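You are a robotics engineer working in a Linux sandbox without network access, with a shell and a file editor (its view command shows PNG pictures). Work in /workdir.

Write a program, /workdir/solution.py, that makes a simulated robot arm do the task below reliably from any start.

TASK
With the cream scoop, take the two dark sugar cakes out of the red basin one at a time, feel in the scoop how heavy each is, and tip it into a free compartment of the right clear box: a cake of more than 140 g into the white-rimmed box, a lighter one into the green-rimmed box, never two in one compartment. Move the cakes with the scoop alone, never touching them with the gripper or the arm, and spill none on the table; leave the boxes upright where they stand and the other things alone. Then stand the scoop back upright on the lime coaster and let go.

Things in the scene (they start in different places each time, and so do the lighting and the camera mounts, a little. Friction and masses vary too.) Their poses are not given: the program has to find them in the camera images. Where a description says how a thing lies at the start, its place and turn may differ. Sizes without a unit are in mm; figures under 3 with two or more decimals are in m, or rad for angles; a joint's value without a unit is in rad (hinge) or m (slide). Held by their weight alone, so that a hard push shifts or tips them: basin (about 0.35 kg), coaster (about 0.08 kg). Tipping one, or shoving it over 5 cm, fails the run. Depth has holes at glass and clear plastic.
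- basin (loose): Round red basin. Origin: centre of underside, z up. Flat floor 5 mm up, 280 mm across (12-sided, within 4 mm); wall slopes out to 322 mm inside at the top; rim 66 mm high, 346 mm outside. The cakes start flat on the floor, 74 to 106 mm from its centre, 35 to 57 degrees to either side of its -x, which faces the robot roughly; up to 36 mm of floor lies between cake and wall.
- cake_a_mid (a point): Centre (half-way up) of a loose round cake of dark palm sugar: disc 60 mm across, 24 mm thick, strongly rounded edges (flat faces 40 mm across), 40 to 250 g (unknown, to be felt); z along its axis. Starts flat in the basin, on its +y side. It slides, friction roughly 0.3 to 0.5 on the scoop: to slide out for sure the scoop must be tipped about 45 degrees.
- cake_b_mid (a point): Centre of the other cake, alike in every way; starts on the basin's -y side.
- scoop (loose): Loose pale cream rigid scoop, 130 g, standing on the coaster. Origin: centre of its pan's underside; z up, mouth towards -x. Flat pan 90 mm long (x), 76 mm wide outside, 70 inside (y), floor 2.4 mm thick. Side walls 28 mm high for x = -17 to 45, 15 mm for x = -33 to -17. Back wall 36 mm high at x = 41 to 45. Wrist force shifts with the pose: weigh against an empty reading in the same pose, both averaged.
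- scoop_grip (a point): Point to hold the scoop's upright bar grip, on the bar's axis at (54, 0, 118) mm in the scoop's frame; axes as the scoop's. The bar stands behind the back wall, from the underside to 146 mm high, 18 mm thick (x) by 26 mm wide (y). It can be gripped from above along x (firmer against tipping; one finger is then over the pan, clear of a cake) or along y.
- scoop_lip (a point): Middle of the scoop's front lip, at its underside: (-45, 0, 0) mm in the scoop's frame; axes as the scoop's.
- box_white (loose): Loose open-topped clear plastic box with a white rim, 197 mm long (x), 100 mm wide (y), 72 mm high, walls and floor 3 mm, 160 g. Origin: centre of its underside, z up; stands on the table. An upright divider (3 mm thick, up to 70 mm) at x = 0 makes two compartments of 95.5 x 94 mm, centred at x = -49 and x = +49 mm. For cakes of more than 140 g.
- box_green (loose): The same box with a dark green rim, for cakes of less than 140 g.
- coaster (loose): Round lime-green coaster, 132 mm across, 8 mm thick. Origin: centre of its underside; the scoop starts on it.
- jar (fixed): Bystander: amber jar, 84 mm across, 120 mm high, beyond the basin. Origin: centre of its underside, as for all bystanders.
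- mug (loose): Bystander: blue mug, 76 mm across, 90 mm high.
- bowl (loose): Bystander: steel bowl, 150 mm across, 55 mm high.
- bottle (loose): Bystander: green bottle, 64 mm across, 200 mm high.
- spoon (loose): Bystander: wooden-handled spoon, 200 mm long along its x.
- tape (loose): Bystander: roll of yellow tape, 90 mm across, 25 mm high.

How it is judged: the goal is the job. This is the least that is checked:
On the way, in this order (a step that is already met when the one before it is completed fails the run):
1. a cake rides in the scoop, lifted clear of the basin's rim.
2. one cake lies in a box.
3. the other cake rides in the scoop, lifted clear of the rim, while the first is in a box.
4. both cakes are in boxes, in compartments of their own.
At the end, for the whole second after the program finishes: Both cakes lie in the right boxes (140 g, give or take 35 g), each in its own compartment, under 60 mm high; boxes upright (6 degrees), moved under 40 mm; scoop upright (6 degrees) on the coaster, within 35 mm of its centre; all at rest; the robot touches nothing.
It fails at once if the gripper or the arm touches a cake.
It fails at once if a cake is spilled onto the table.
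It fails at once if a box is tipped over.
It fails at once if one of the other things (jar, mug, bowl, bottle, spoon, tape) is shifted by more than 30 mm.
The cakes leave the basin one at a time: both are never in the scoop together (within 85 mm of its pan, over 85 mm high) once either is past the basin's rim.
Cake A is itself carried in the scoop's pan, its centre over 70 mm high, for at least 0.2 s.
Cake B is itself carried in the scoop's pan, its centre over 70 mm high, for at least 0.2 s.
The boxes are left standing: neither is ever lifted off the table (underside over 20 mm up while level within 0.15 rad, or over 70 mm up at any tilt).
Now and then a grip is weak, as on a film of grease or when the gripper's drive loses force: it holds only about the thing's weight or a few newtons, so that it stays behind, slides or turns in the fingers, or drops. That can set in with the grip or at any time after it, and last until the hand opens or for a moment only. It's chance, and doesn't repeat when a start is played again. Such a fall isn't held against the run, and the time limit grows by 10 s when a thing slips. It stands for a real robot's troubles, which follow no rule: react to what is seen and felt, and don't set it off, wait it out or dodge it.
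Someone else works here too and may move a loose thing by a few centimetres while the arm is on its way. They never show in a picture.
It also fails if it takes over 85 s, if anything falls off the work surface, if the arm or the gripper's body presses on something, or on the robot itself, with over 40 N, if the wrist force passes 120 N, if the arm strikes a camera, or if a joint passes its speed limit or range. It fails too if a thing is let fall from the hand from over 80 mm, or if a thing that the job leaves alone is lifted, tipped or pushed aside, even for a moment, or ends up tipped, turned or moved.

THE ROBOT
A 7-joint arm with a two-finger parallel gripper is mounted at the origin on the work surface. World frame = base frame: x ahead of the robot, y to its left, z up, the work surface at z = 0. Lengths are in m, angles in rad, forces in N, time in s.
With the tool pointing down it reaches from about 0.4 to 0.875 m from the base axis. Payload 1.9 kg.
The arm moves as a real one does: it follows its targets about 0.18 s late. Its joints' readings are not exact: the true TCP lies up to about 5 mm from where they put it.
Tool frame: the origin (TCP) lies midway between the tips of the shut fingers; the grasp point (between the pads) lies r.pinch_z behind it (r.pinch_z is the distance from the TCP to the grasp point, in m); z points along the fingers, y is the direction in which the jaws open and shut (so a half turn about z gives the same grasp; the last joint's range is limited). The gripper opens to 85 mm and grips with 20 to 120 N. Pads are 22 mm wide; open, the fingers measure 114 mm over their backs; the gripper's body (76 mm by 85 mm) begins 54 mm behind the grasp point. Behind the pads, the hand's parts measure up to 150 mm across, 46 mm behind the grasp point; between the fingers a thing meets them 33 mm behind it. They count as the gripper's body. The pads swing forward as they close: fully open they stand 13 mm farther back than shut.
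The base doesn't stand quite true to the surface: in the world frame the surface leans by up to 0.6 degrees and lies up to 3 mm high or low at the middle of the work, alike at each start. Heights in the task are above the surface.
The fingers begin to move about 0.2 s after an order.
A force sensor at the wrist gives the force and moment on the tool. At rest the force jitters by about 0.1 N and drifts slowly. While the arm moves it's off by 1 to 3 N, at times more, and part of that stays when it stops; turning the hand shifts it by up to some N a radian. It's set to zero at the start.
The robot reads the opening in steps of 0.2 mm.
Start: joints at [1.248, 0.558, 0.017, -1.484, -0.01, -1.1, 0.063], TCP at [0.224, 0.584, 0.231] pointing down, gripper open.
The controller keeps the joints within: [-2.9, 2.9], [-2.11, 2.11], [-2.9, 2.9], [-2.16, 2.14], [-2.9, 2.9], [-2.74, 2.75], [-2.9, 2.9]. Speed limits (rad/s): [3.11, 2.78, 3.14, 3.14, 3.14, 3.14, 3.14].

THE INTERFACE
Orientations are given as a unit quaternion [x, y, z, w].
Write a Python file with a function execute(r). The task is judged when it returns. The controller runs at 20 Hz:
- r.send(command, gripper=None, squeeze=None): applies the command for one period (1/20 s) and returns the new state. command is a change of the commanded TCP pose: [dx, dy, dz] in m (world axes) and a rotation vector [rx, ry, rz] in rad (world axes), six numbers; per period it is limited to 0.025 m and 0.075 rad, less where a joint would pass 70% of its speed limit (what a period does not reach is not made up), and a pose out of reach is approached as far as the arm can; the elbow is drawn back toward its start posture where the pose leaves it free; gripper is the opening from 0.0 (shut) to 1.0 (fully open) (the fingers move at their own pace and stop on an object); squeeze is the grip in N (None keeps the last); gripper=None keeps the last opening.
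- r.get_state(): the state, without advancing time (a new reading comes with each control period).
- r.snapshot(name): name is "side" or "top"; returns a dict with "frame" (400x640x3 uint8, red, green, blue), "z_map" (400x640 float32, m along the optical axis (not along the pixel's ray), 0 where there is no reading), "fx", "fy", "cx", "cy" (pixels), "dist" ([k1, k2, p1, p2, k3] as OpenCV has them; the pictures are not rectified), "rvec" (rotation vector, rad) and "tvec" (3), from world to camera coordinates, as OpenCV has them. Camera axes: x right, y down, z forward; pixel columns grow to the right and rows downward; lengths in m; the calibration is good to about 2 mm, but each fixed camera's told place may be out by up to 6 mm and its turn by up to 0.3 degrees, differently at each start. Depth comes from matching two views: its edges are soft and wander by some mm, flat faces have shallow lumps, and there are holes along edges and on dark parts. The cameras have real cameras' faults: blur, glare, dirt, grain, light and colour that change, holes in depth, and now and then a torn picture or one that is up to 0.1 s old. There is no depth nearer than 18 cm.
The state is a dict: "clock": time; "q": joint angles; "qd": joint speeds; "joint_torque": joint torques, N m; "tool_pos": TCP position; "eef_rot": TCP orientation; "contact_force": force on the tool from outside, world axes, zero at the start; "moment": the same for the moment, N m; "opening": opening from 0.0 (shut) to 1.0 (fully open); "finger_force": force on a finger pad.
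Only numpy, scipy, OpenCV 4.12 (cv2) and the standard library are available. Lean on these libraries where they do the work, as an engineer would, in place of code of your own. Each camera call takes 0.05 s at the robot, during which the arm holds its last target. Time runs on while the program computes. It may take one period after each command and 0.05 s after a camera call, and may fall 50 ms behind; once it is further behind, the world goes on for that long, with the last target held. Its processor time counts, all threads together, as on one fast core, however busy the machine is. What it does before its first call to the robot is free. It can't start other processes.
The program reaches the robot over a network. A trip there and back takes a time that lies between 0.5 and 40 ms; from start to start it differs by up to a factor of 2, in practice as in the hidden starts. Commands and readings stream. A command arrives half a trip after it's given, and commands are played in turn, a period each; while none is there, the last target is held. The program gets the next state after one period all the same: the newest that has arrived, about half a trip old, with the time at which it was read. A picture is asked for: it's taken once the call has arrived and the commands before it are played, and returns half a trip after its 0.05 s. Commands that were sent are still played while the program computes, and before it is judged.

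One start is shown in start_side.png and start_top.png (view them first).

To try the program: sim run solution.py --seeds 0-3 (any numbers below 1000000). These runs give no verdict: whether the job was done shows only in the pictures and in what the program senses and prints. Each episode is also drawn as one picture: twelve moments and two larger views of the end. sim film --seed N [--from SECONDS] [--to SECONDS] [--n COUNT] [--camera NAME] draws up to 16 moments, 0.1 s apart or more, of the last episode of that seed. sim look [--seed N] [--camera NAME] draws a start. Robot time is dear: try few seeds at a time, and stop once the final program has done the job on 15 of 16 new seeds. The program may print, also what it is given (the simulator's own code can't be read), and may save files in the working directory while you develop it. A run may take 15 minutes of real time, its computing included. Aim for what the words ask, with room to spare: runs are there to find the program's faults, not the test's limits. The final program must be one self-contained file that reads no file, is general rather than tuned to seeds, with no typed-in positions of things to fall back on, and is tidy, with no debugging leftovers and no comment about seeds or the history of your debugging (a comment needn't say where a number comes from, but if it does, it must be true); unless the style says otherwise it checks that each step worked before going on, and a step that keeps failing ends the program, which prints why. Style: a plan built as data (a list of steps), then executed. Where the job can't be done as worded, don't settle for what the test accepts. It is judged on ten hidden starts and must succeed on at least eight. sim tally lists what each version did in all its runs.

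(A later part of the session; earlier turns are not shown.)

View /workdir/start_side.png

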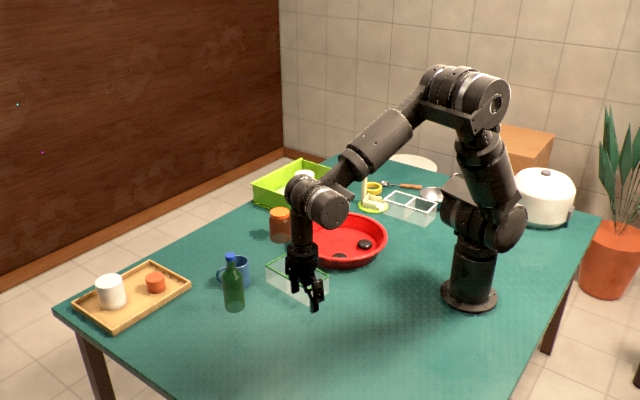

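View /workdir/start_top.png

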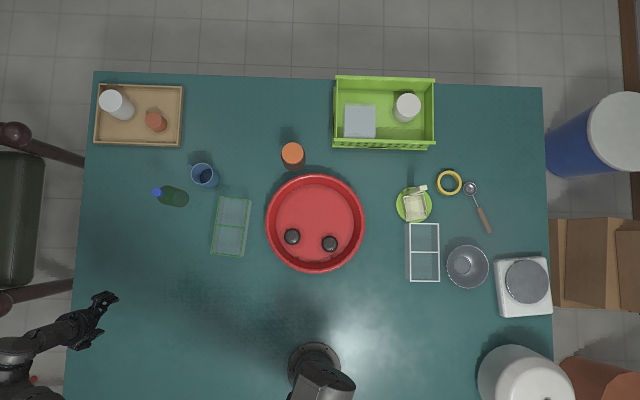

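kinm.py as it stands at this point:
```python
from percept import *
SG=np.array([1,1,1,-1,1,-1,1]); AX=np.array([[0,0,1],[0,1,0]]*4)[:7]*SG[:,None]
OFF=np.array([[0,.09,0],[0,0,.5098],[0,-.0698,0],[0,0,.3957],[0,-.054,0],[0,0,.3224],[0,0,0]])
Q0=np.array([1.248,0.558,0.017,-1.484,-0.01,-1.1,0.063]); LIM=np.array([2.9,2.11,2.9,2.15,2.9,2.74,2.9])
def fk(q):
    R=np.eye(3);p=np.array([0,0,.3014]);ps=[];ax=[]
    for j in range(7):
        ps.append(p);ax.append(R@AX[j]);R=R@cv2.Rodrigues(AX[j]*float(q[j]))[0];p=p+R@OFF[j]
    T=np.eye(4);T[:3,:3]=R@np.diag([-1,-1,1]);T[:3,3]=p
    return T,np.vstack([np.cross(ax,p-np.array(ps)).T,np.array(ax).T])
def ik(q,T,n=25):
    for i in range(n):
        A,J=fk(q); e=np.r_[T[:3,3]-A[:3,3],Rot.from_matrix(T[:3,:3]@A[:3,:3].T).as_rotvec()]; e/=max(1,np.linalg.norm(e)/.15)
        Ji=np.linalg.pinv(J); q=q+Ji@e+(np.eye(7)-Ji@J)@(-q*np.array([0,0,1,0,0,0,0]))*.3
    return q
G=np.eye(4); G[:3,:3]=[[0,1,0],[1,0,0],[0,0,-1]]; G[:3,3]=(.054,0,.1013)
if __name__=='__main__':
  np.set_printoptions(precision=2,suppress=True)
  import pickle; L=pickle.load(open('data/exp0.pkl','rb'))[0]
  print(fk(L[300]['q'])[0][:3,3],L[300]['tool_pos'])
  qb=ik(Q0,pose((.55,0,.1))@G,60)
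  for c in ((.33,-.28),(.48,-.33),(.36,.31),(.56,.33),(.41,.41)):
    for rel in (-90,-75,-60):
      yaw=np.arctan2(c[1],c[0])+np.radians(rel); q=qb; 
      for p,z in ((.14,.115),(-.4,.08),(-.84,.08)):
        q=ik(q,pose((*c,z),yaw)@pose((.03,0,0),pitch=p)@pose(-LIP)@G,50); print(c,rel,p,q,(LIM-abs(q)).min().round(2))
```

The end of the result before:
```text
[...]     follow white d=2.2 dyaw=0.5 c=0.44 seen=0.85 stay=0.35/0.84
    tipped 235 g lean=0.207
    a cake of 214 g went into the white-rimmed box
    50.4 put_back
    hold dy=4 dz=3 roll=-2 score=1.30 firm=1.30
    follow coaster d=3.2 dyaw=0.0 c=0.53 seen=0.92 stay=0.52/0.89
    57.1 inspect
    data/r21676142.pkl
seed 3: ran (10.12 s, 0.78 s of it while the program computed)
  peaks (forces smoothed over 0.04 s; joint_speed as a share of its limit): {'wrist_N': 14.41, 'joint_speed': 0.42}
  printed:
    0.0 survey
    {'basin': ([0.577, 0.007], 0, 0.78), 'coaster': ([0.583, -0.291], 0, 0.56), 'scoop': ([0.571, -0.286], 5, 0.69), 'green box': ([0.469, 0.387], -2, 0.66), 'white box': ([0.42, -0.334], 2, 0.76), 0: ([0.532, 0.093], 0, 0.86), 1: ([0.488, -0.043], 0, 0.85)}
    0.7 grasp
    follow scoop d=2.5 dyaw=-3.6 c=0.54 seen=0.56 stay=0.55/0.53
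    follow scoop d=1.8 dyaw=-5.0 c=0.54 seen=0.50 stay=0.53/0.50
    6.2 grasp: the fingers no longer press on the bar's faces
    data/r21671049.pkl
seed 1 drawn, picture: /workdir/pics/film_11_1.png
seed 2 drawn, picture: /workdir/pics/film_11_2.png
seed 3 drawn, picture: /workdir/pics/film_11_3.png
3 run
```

```bash
cd /workdir; cat > sh.py <<'E'
import pickle,numpy as np,cv2,sys
np.set_printoptions(precision=2,suppress=True,linewidth=200)
L,S,T=pickle.load(open(sys.argv[1],'rb')); a,b=float(sys.argv[2]),float(sys.argv[3]); k=int(sys.argv[4]) if len(sys.argv)>4 else 1
for l in L[::k or 10**9]:
    if a<l['clock']<b: print('%.2f'%l['clock'],(l['tool_pos']*1e3).round(1),l['contact_force'],l['moment'],round(l['finger_force'],1),round(l['opening'],3))
ims=[]
for n,st,p in S:
    if a<st['clock']<b:
        im=cv2.resize(p['frame'][100:330,180:480,::-1],None,fx=2,fy=2,interpolation=cv2.INTER_CUBIC); cv2.putText(im,'%.1f'%st['clock'],(5,20),0,.7,(0,255,255),2); ims.append(im)
if ims:
    ims=ims[:12]; ims+=[ims[0]*0]*(-len(ims)%3); cv2.imwrite('a.png',np.vstack([np.hstack(ims[i:i+3]) for i in range(0,len(ims),3)]))
E
python3 sh.py data/r21671049.pkl 4.3 8.2; sim tally | tail -3
```

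View /workdir/a.png

View /workdir/pics/film_11_1.png

```text
4.32 [ 624.7 -281.2  160.6] [ 0.05 -0.09 -0.07] [-0.    0.01  0.01] 0.0 0.999
4.37 [ 624.2 -281.   154.3] [-0.2  -0.51  0.05] [-0.01  0.02 -0.  ] 0.0 0.999
4.42 [ 623.9 -280.8  148. ] [-0.11  0.4  -0.06] [-0.02  0.02  0.  ] 0.0 0.999
4.47 [ 623.7 -280.8  142. ] [-0.02  0.18  0.31] [-0.    0.    0.02] 0.0 0.999
4.52 [ 623.6 -280.7  136.1] [-0.4   0.37 -0.45] [-0.    0.01  0.  ] 0.0 0.999
4.57 [ 623.5 -280.7  130.4] [-0.24  0.3  -0.  ] [-0.01  0.   -0.  ] 0.0 0.999
4.62 [ 623.3 -280.7  125.1] [-0.23  0.08 -0.52] [-0.   -0.    0.01] 0.0 0.999
4.67 [ 623.2 -280.6  120.4] [-0.04 -0.   -0.27] [-0.02  0.01  0.01] 0.0 0.999
4.72 [ 623.1 -280.6  116.6] [-0.17  0.36 -0.63] [-0.02 -0.   -0.  ] 0.0 0.999
4.77 [ 623.  -280.5  113.7] [-0.6   0.06 -0.72] [-0.01 -0.    0.01] 0.0 0.999
4.82 [ 623.  -280.6  111.9] [-0.37  0.3  -0.48] [-0.  0. -0.] 0.0 0.999
4.87 [ 623.1 -280.6  110.9] [-0.31  0.31 -0.37] [-0.02  0.    0.  ] 0.0 0.999
4.92 [ 623.2 -280.6  110.6] [-0.36  0.08 -0.28] [-0.01 -0.   -0.  ] 0.0 0.999
4.97 [ 623.3 -280.7  110.4] [-0.32  0.01 -0.21] [-0.01  0.02  0.  ] 0.0 0.999
5.30 [ 623.3 -280.7  110. ] [-0.25  0.02 -0.26] [ 0.    0.01 -0.  ] 0.0 0.999
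5.35 [ 623.3 -280.7  110. ] [-0.09  0.09 -0.24] [-0.02 -0.   -0.01] 0.0 0.999
5.40 [ 623.3 -280.7  110. ] [-0.19  0.02 -0.13] [-0.01  0.01  0.  ] 0.0 0.999
5.45 [ 623.3 -280.7  109.9] [-0.12  0.03 -0.11] [-0.02 -0.   -0.01] 0.0 0.999
5.50 [ 623.3 -280.6  109.9] [-0.22 -0.02 -0.27] [-0.01 -0.01  0.  ] 0.0 0.948
5.55 [ 623.2 -280.6  109.8] [-0.05 -0.06 -0.27] [-0.02  0.01  0.  ] 0.0 0.87
5.60 [ 623.2 -280.6  109.7] [-0.13 -0.03 -0.22] [-0.02  0.01 -0.01] 0.0 0.79
5.65 [ 623.2 -280.6  109.6] [-0.01  0.05 -0.18] [-0.02  0.01 -0.  ] 0.0 0.705
5.70 [ 623.2 -280.6  109.6] [-0.15  0.1  -0.17] [-0.01 -0.   -0.  ] 0.0 0.619
5.75 [ 623.1 -280.6  109.5] [-0.01  0.06 -0.11] [-0.   -0.01 -0.  ] 0.0 0.53
5.80 [ 623.1 -280.6  109.4] [-0.02 -0.01 -0.17] [-0.01  0.   -0.01] 0.0 0.438
5.85 [ 623.1 -280.6  109.3] [-0.03  0.04 -0.21] [-0.01 -0.01 -0.  ] 0.0 0.345
5.90 [ 623.2 -280.6  109.3] [ 1.03 -0.18  0.  ] [-0.03 -0.09  0.01] 0.0 0.251
5.95 [ 623.4 -280.7  109.5] [-1.62  0.95  8.65] [ 0.14 -0.13 -0.01] 97.3 0.198
6.00 [ 623.4 -280.8  109.4] [-0.42  0.92 14.32] [ 0.32 -0.02 -0.  ] 97.9 0.198
6.05 [ 623.4 -280.8  109.4] [-0.8   1.16 13.73] [0.39 0.09 0.  ] 97.9 0.198
6.10 [ 623.5 -280.9  109.4] [-1.21  1.37 14.96] [ 0.45  0.21 -0.  ] 98.3 0.198
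6.15 [ 623.4 -280.9  109.3] [-0.89  0.23  2.15] [0.01 0.1  0.01] 98.0 0.198
6.20 [ 623.5 -280.9  109.2] [-0.29 -0.2   0.16] [-0.06  0.02  0.01] 30.0 0.207
6.25 [ 623.6 -280.8  109.1] [-0.51  0.05  0.08] [ 0.    0.03 -0.  ] 6.9 0.209
6.30 [ 623.6 -280.8  109.1] [ 0.25 -0.27  0.84] [-0.03 -0.02  0.  ] 4.9 0.209
6.35 [ 623.1 -280.6  108.8] [-0.01  0.39  0.04] [ 0.01 -0.12  0.  ] 4.6 0.209
6.40 [ 622.9 -280.4  108.6] [0.16 0.2  0.17] [-0.01 -0.13 -0.  ] 4.6 0.209
6.45 [ 622.8 -280.4  108.5] [ 0.05 -0.    0.45] [ 0.   -0.14 -0.  ] 4.6 0.209
6.50 [ 622.9 -280.4  108.5] [-0.15  0.15 -0.64] [ 0.   -0.07  0.  ] 4.4 0.209
6.55 [ 623.  -280.5  108.8] [-0.46  0.07 -0.61] [-0.    0.02 -0.  ] 4.4 0.209
6.72 [ 623.4 -280.7  110.1] [-0.44  0.12 -0.48] [-0.01  0.02 -0.  ] 4.4 0.209
6.77 [ 623.5 -280.7  110.3] [-0.3   0.17 -0.47] [0.01 0.01 0.  ] 4.4 0.209
6.82 [ 623.5 -280.8  110.4] [-0.46 -0.05 -0.46] [-0.01  0.02  0.01] 4.4 0.209
6.87 [ 623.6 -280.8  110.5] [-0.47  0.05 -0.6 ] [-0.    0.02  0.02] 4.4 0.209
6.92 [ 623.6 -280.8  110.5] [-0.37  0.01 -0.57] [ 0.    0.03 -0.  ] 4.4 0.209
6.97 [ 623.7 -280.8  110.6] [-0.44  0.08 -0.56] [ 0.    0.02 -0.  ] 4.4 0.209
7.13 [ 623.8 -280.8  110.7] [-0.46 -0.08 -0.64] [-0.01  0.03  0.  ] 4.4 0.209
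7.18 [ 623.7 -280.8  110.7] [-0.09 -0.08  0.4 ] [-0.   -0.08  0.  ] 4.5 0.209
7.23 [ 623.3 -280.6  110.4] [ 0.35 -0.2   0.16] [-0.01 -0.14  0.  ] 4.6 0.209
7.28 [ 623.1 -280.6  110.3] [ 0.12 -0.22  0.25] [ 0.01 -0.12 -0.  ] 4.6 0.209
7.33 [ 623.1 -280.6  110.4] [-0.11 -0.16 -0.21] [-0.01 -0.1  -0.  ] 4.5 0.209
7.38 [ 623.2 -280.6  110.4] [-0.18 -0.09 -0.28] [-0.01 -0.07  0.01] 4.5 0.209
7.55 [ 623.2 -280.6  110.4] [-0.34 -0.1  -0.62] [-0.    0.01  0.  ] 4.4 0.209
7.60 [ 623.2 -280.7  110.4] [-0.42 -0.16 -0.55] [-0.    0.02  0.  ] 4.4 0.209
7.65 [ 623.3 -280.7  110.4] [-0.41 -0.19 -0.59] [-0.01  0.02  0.02] 4.4 0.209
7.70 [ 623.3 -280.7  110.4] [-0.45 -0.16 -0.61] [-0.    0.04  0.01] 4.4 0.209
7.75 [ 623.3 -280.7  110.4] [-0.38 -0.1  -0.63] [-0.01  0.03 -0.  ] 4.4 0.209
7.80 [ 623.4 -280.7  110.5] [-0.41 -0.26 -0.66] [-0.    0.03  0.01] 4.4 0.209
7.97 [ 623.5 -280.7  110.6] [-0.3  -0.08 -0.59] [0.   0.01 0.  ] 4.4 0.209
8.02 [ 623.5 -280.7  110.6] [-0.43 -0.1  -0.55] [-0.01  0.03 -0.  ] 4.4 0.209
8.07 [ 623.5 -280.7  110.6] [-0.33 -0.08 -0.61] [-0.    0.03  0.  ] 4.4 0.209
8.12 [ 623.5 -280.8  110.6] [-0.35 -0.23 -0.64] [-0.    0.02  0.  ] 4.6 0.209
8.17 [ 623.5 -280.8  110.6] [-0.38 -0.09 -0.74] [-0.01  0.03  0.  ] 4.6 0.209
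version 3, exp.py: 1 runs, on seeds 0; peak wrist force 15 N, highest fall 45 mm, largest shift of a thing to be left alone 17 mm
version 4, dev.py: 3 runs, on seeds 1-3; peak wrist force 28 N, highest fall 32 mm, largest shift of a thing to be left alone 10 mm
The program as it stands hasn't run.
```

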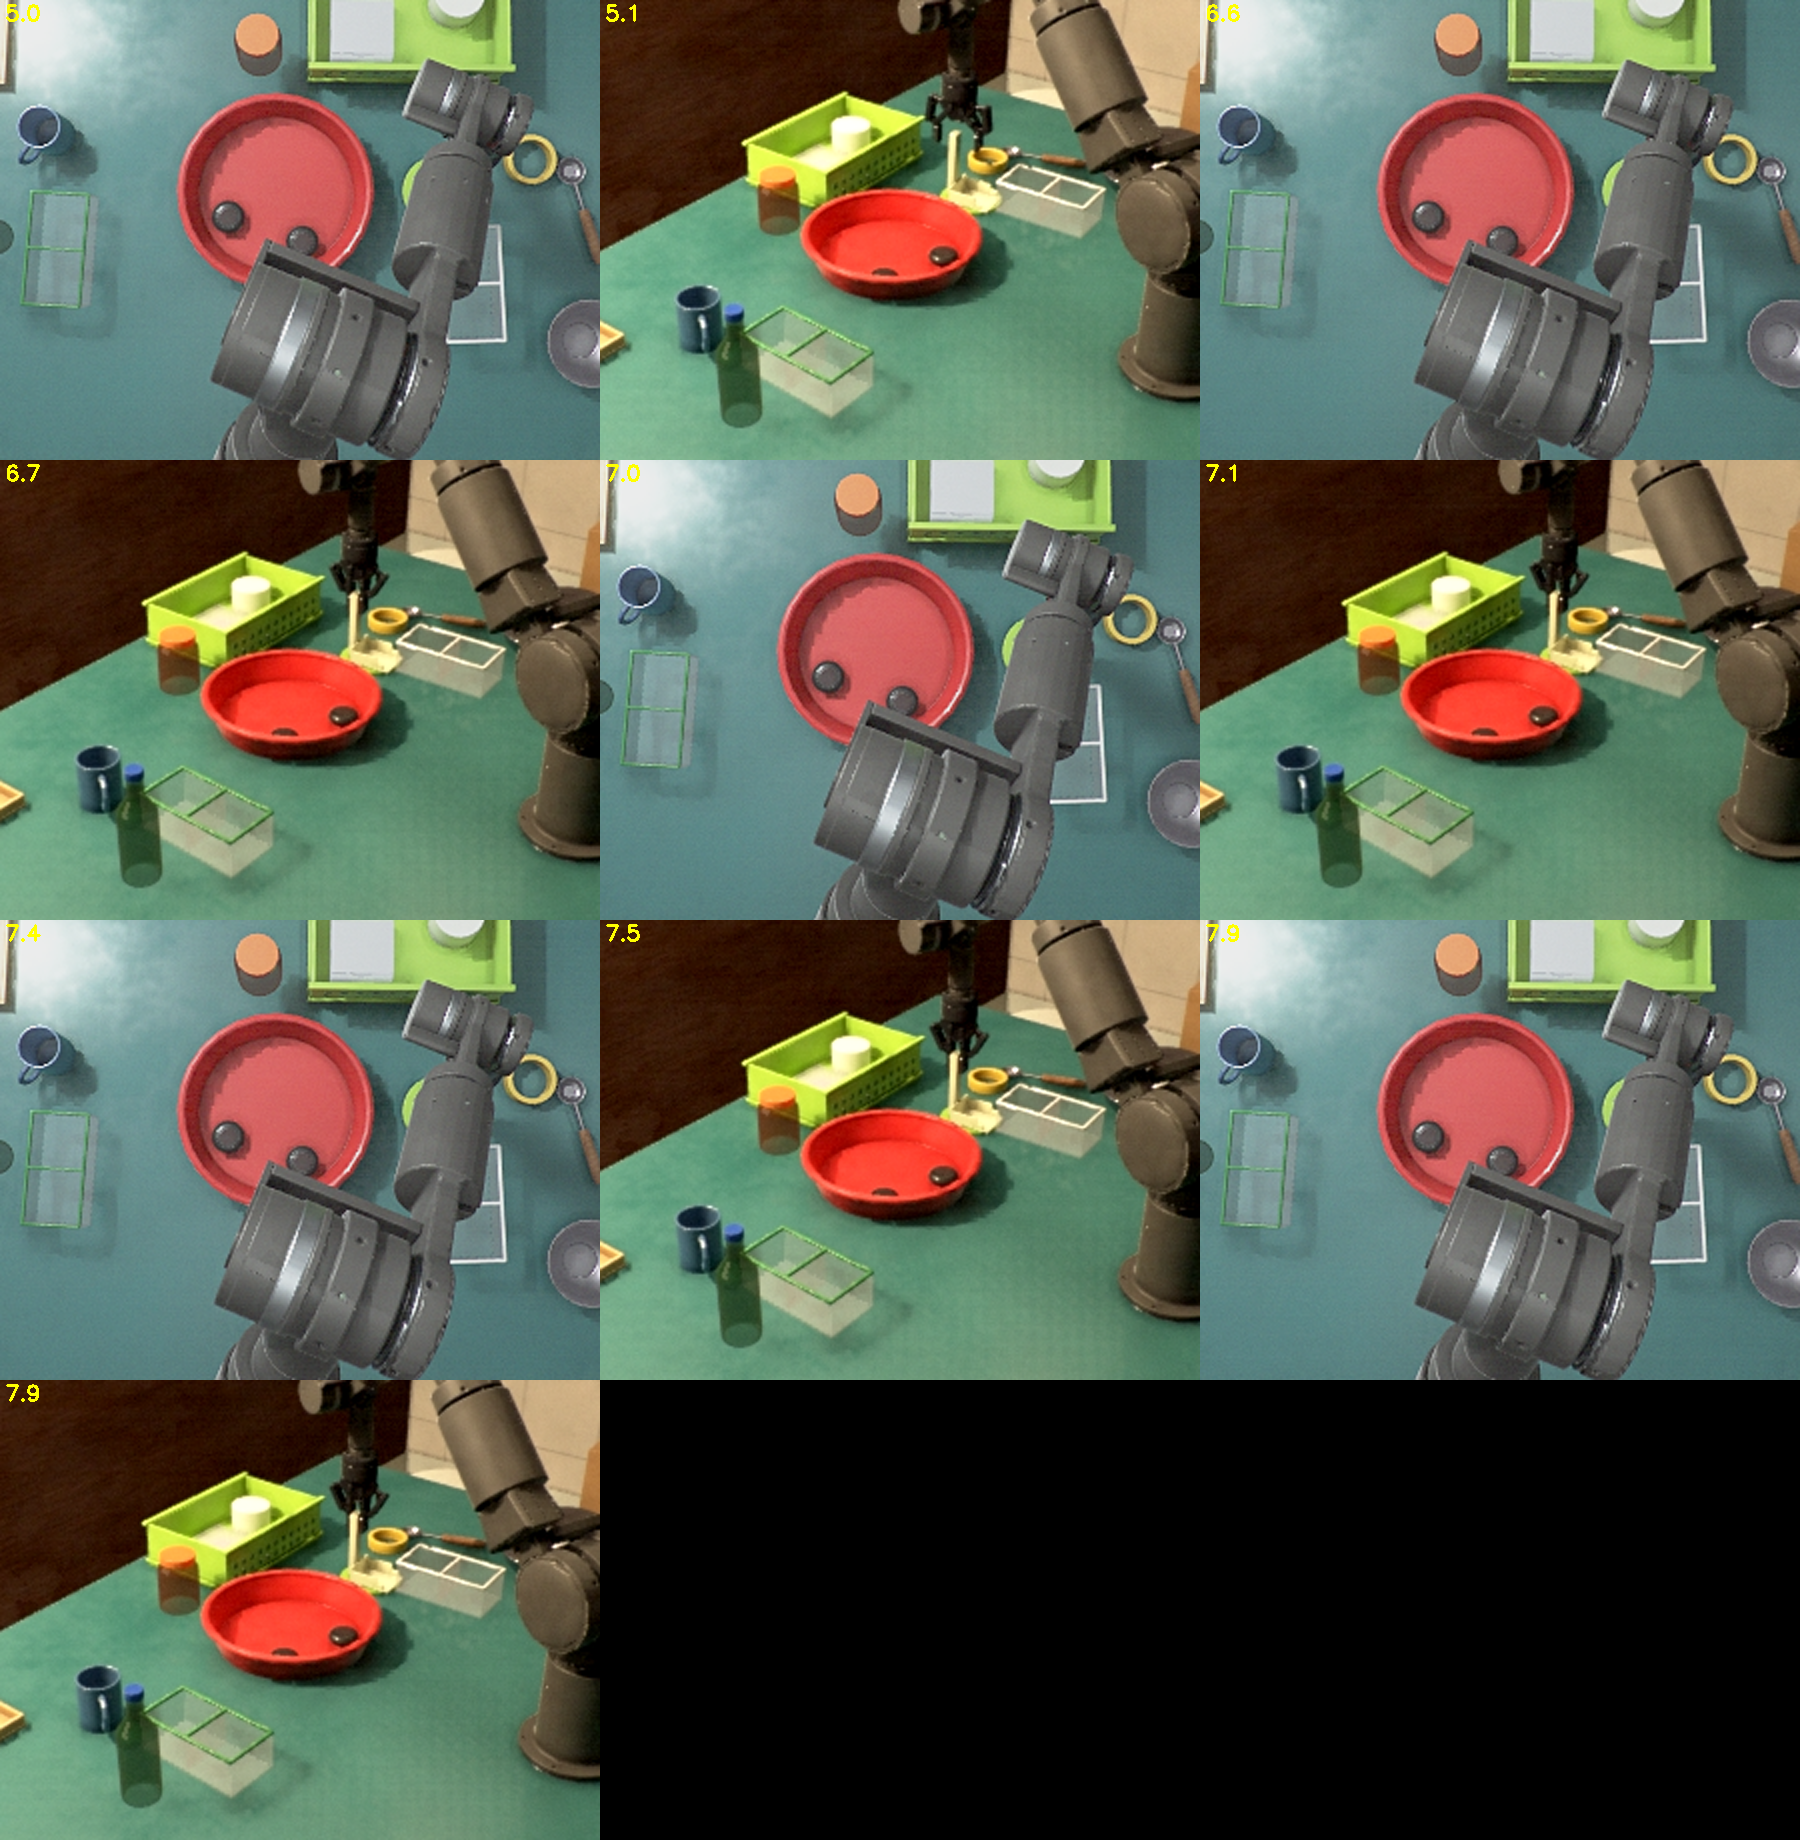

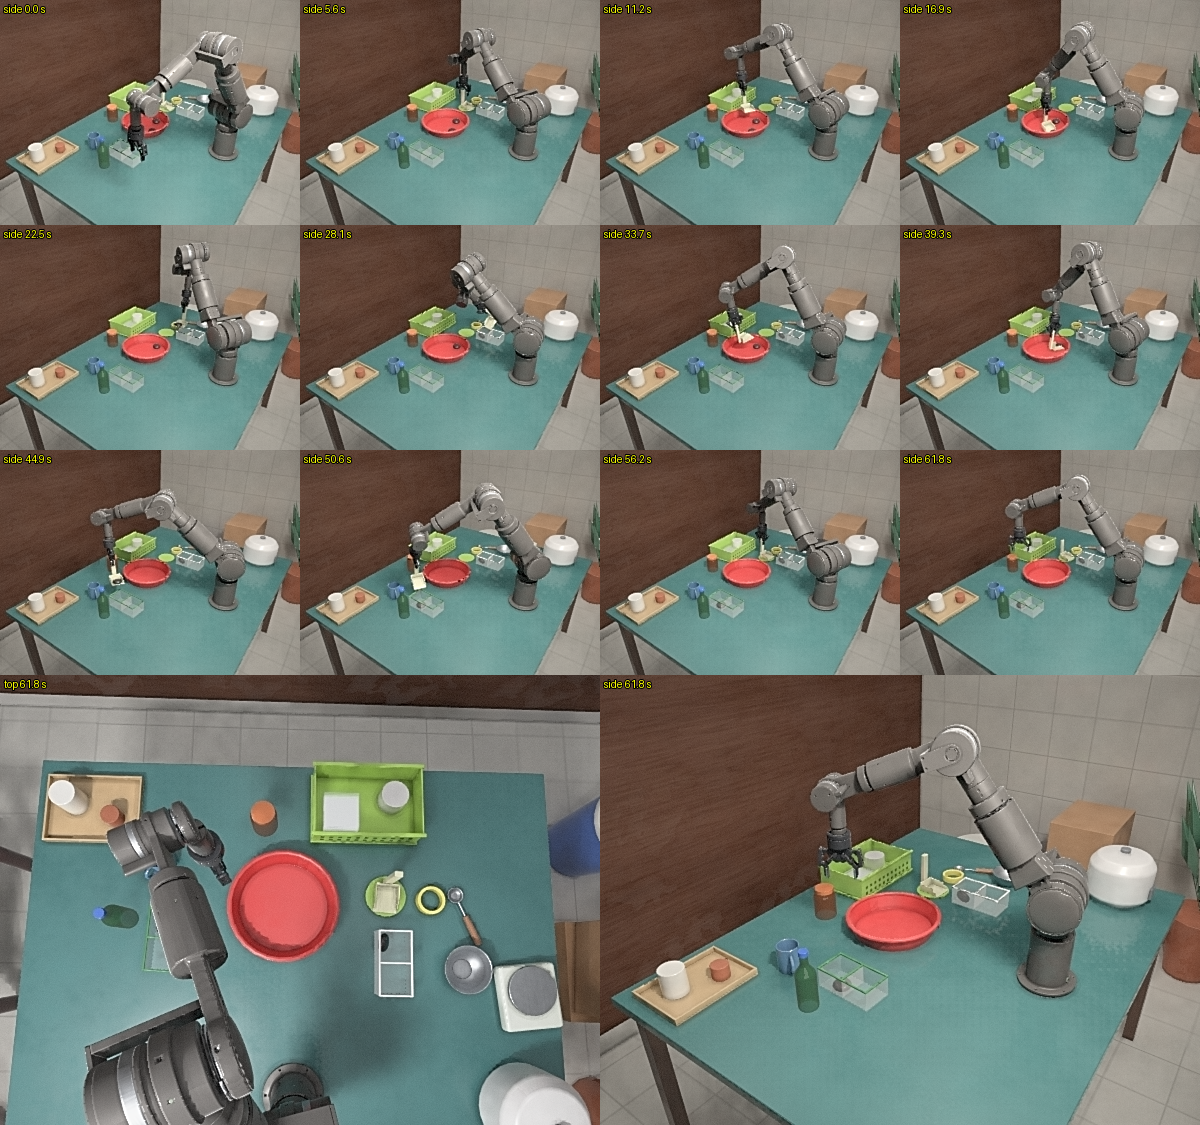

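```bash
cd /workdir; cat > tr.py <<'E'
import pickle,sys,numpy as np
for f in sys.argv[1:]:
    L,S,T=pickle.load(open(f,'rb')); rows=[]
    for t in T+['x']:
        if t.startswith('TRC'): rows.append([float(x) for x in t.split() if x[-1].isdigit()])
        elif rows:
            a=np.array(rows)[8::2]; rows=[]
            print(f)
            for n,c,fm in(('s',0,'%5.0f'),('z',2,'%5.1f'),('Fu',3,'%5.1f'),('Fz',4,'%5.1f'),('Mu',5,'%5.2f'),('Mv',6,'%5.2f')): print('%-3s'%n,' '.join(fm%x for x in a[:,c]))
E
python3 tr.py data/r21676876.pkl data/r21676142.pkl
python3 - <<'E'
import pickle,cv2,numpy as np
from scipy.spatial.transform import Rotation as Rot
ims=[]
for f in ('data/r21676876.pkl','data/r21676142.pkl'):
    L,S,T=pickle.load(open(f,'rb'))
    for n,st,p in S:
        if 19<st['clock']<26 or 39<st['clock']<47:
            P=st['tool_pos']+Rot.from_quat(st['eef_rot']).apply([0,-.05,.09])
            u,v=cv2.projectPoints(P[None],p['rvec'],p['tvec'],np.array([[p['fx'],0,p['cx']],[0,p['fy'],p['cy']],[0,0,1]]),None)[0].ravel().astype(int)
            ims.append(cv2.resize(p['frame'][v-40:v+40,u-40:u+40,::-1],None,fx=4,fy=4,interpolation=cv2.INTER_CUBIC))
cv2.imwrite('a.png',np.vstack([np.hstack(ims[i:i+4]) for i in range(0,len(ims),4)]))
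from kinm import *
np.set_printoptions(precision=2,suppress=True)
qb=ik(Q0,pose((.55,0,.1),-1.5)@G,80)
for c in ((.33,-.28),(.48,-.33),(.36,.31),(.56,.33),(.41,.41)):
    q=qb
    for u,p,z in ((.02,7,.11),(.02,0,.11),(.02,-15,.06),(.012,-35,.036),(-.015,-48,.043)):
        q=ik(q,pose((*c,z),-np.pi+.0)@pose((-u,0,0),pitch=np.radians(p))@pose(-LIP)@G,60); print(c,p,q,(LIM-abs(q)).min().round(2))
E
```

View /workdir/a.png

```text
data/r21676876.pkl
s      18    22    26    30    34    38    42    46    50    54    59    64    70    75    81    86    92    97   103   108   114   119   125   130   136   141   146
z     7.3   7.6   8.0   7.7   6.9   6.0   5.2   4.3   3.4   2.5   2.0   2.0   2.1   2.2   2.1   2.1   2.1   2.1   2.1   2.0   2.0   2.0   2.0   2.0   2.0   2.0   1.9
Fu   -0.1   0.1  -0.4  -0.1   0.1  -0.2  -0.1   0.1   0.0   0.1  -1.1  -2.3  -1.1  -0.5  -0.6  -1.0  -0.9  -0.9  -1.3  -1.3  -1.4  -2.4  -1.8  -1.3  -1.7  -1.9  -1.7
Fz   -0.4  -0.2   0.0   0.1  -0.3  -0.3   0.4  -0.1  -0.2  -0.4   4.7  10.2   5.8   3.1   3.2   3.6   3.7   3.4   3.8   4.1   3.7   4.2   4.8   4.4   4.1   3.4   3.7
Mu   0.01 -0.00  0.01  0.01  0.02  0.00  0.01  0.00  0.01 -0.00  0.08  0.10  0.06  0.05  0.05  0.05  0.07  0.08  0.07  0.07  0.10  0.11  0.08  0.08  0.06  0.07  0.06
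Mv  -0.03 -0.01 -0.01  0.00 -0.01  0.00 -0.01  0.00 -0.00  0.00  0.03  0.04  0.03  0.00  0.02  0.01  0.15  0.11  0.13  0.13  0.36  0.16  0.16  0.16  0.17  0.28  0.27
data/r21676876.pkl
s      18    22    26    30    34    38    42    46    50    54    59    64    70    75    81    86    92    97   103   108   114   119   125   130   136   141   146
z    11.4  10.0   8.1   6.6   5.2   4.6   4.5   4.1   3.4   2.5   1.9   1.9   2.1   2.1   2.1   2.1   2.1   2.2   2.2   2.2   2.3   2.2   2.2   2.2   2.2   2.2   2.2
Fu    0.2  -0.2  -0.2   0.1   0.1   0.0   0.1   0.3  -0.1  -0.0  -1.2  -2.9  -1.7  -1.1  -1.1  -0.9  -1.3  -1.7  -1.9  -1.6  -0.9  -2.3  -2.7  -2.7  -2.4  -2.7  -2.5
Fz   -0.2   0.3  -0.5  -0.1  -0.1  -0.6  -0.0  -0.1  -0.4  -0.1   4.1  11.4   5.6   3.5   3.8   4.9   5.6   5.4   5.5   4.5   4.2   6.4   6.7   7.8   9.1  10.3   8.4
Mu  -0.01 -0.01 -0.01 -0.01 -0.01 -0.01 -0.01 -0.01 -0.01 -0.00  0.02 -0.04 -0.04 -0.05 -0.07 -0.07 -0.05 -0.07 -0.07 -0.05 -0.06 -0.09 -0.09 -0.12 -0.14 -0.17 -0.14
Mv  -0.01  0.01 -0.02 -0.01 -0.01 -0.01 -0.00 -0.01 -0.01 -0.01  0.11  0.13  0.06  0.04  0.04  0.05  0.22  0.14  0.12  0.26  0.10  0.17  0.18  0.16  0.18  0.27  0.21
data/r21676142.pkl
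s      18    22    26    30    34    38    42    46    51    56    62    67    73    78    84    89    95   100   106   111   117   122   128   133   139   144
z     9.6   8.1   6.7   5.7   5.6   5.5   5.0   4.2   3.5   3.3   3.5   3.6   3.6   3.5   3.5   3.5   3.5   3.5   3.5   3.5   3.4   3.4   3.4   3.4   3.4   3.4
Fu    0.1  -0.0  -0.0   0.3   0.4   0.4   0.1   0.1  -0.2  -1.1  -0.8  -0.8  -0.3  -0.4  -0.5  -0.8  -0.8  -1.0  -0.9  -0.9  -1.0  -0.8  -0.8  -0.6  -0.8  -0.5
Fz   -0.0   0.1   0.2  -0.2  -0.2   0.3   0.2   0.1   1.9   8.5   4.9   3.3   2.7   2.6   2.9   3.7   3.5   4.0   3.8   4.6   4.8   4.5   5.0   5.0   4.8   4.6
Mu   0.00  0.01  0.00  0.01  0.00  0.01 -0.00  0.00  0.08  0.13  0.06  0.06  0.06  0.07  0.07  0.07  0.07  0.09  0.09  0.09  0.09  0.10  0.10  0.08  0.09  0.09
Mv   0.01  0.01  0.00 -0.00  0.01  0.01  0.01  0.01 -0.05 -0.03 -0.01 -0.01 -0.02 -0.01 -0.02 -0.03 -0.04  0.02 -0.01 -0.01  0.03  0.00 -0.00  0.00 -0.01  0.03
data/r21676142.pkl
s      18    22    26    30    34    38    42    46    50    55    60    66    71    77    82    88    93    99   104   110   115   121   126   132   137   143   147
z     7.9   7.7   7.8   7.6   6.9   6.0   5.1   4.2   3.4   2.8   2.8   2.9   3.0   3.0   3.0   3.0   3.0   3.0   3.0   2.9   3.0   3.0   2.9   3.0   3.0   3.0   3.0
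Fu   -0.2  -0.1  -0.2   0.1  -0.0   0.1   0.2   0.0  -0.3  -0.8  -2.2  -1.2  -0.8  -0.7  -0.7  -1.6  -1.3  -1.3  -1.5  -1.3  -1.0  -2.6  -1.6  -1.6  -2.0  -1.8  -2.0
Fz   -0.0  -0.1  -0.1  -0.3   0.1   0.0  -0.4  -0.4   0.1   4.9  12.2   6.5   3.6   3.1   4.0   4.8   4.5   4.4   4.9   5.3   5.2   5.5   5.6   5.3   4.8   4.8   4.5
Mu   0.00  0.03  0.01 -0.01  0.00 -0.01 -0.02  0.00 -0.00  0.14  0.09  0.05  0.05  0.04  0.04  0.04  0.04  0.04  0.04  0.04  0.05  0.03  0.02  0.02  0.03  0.03  0.05
Mv   0.01  0.01  0.00 -0.01 -0.01 -0.01 -0.01 -0.01 -0.01 -0.08 -0.06 -0.05 -0.05 -0.03 -0.04  0.11  0.08  0.08  0.09  0.08  0.37  0.13  0.15  0.13  0.14  0.27  0.27
(0.33, -0.28) 7 [-0.85  0.14 -0.   -2.23  0.14 -0.7   0.61] -0.08
(0.33, -0.28) 0 [-0.75  0.17  0.   -2.15 -0.   -0.82  0.82] -0.0
(0.33, -0.28) -15 [-0.58  0.36  0.   -2.03 -0.17 -0.98  1.1 ] 0.12
(0.33, -0.28) -35 [-0.45  0.61  0.   -1.77 -0.26 -1.33  1.26] 0.38
(0.33, -0.28) -48 [-0.41  0.74  0.   -1.64 -0.3  -1.55  1.29] 0.51
(0.48, -0.33) 7 [-0.69  0.36 -0.   -1.91  0.11 -0.78  0.81] 0.24
(0.48, -0.33) 0 [-0.62  0.4  -0.   -1.81  0.   -0.93  0.95] 0.34
(0.48, -0.33) -15 [-0.52  0.6   0.   -1.61 -0.14 -1.17  1.12] 0.54
(0.48, -0.33) -35 [-0.42  0.86  0.   -1.25 -0.24 -1.59  1.21] 0.9
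(0.48, -0.33) -48 [-0.39  1.    0.   -1.06 -0.3  -1.86  1.21] 0.88
(0.36, 0.31) 7 [ 1.02  0.21 -0.   -2.17 -0.16 -0.7   2.71] -0.02
(0.36, 0.31) 0 [ 0.92  0.24  0.   -2.06 -0.   -0.84  2.49] 0.09
(0.36, 0.31) -15 [ 0.73  0.43  0.   -1.87  0.2  -1.05  2.18] 0.28
(0.36, 0.31) -35 [ 0.58  0.67  0.   -1.57  0.32 -1.44  2.02] 0.58
(0.36, 0.31) -48 [ 0.53  0.8   0.   -1.42  0.38 -1.68  1.98] 0.73
(0.56, 0.33) 7 [ 0.72  0.46 -0.   -1.78 -0.11 -0.82  2.36] 0.37
(0.56, 0.33) 0 [ 0.66  0.51  0.   -1.63 -0.   -1.    2.23] 0.52
(0.56, 0.33) -15 [ 0.56  0.71  0.   -1.35  0.14 -1.31  2.07] 0.8
(0.56, 0.33) -35 [ 0.46  1.01  0.   -0.87  0.27 -1.81  2.02] 0.88
(0.56, 0.33) -48 [ 0.43  1.19  0.   -0.56  0.38 -2.15  2.08] 0.59
(0.41, 0.41) 7 [ 1.04  0.39 -0.   -1.9  -0.15 -0.79  2.71] 0.19
(0.41, 0.41) 0 [ 0.96  0.42  0.   -1.79 -0.   -0.94  2.53] 0.36
(0.41, 0.41) -15 [ 0.8   0.59  0.   -1.58  0.2  -1.17  2.27] 0.57
(0.41, 0.41) -35 [ 0.65  0.83  0.   -1.25  0.36 -1.58  2.13] 0.77
(0.41, 0.41) -48 [ 0.6   0.96  0.   -1.07  0.45 -1.83  2.13] 0.77
```

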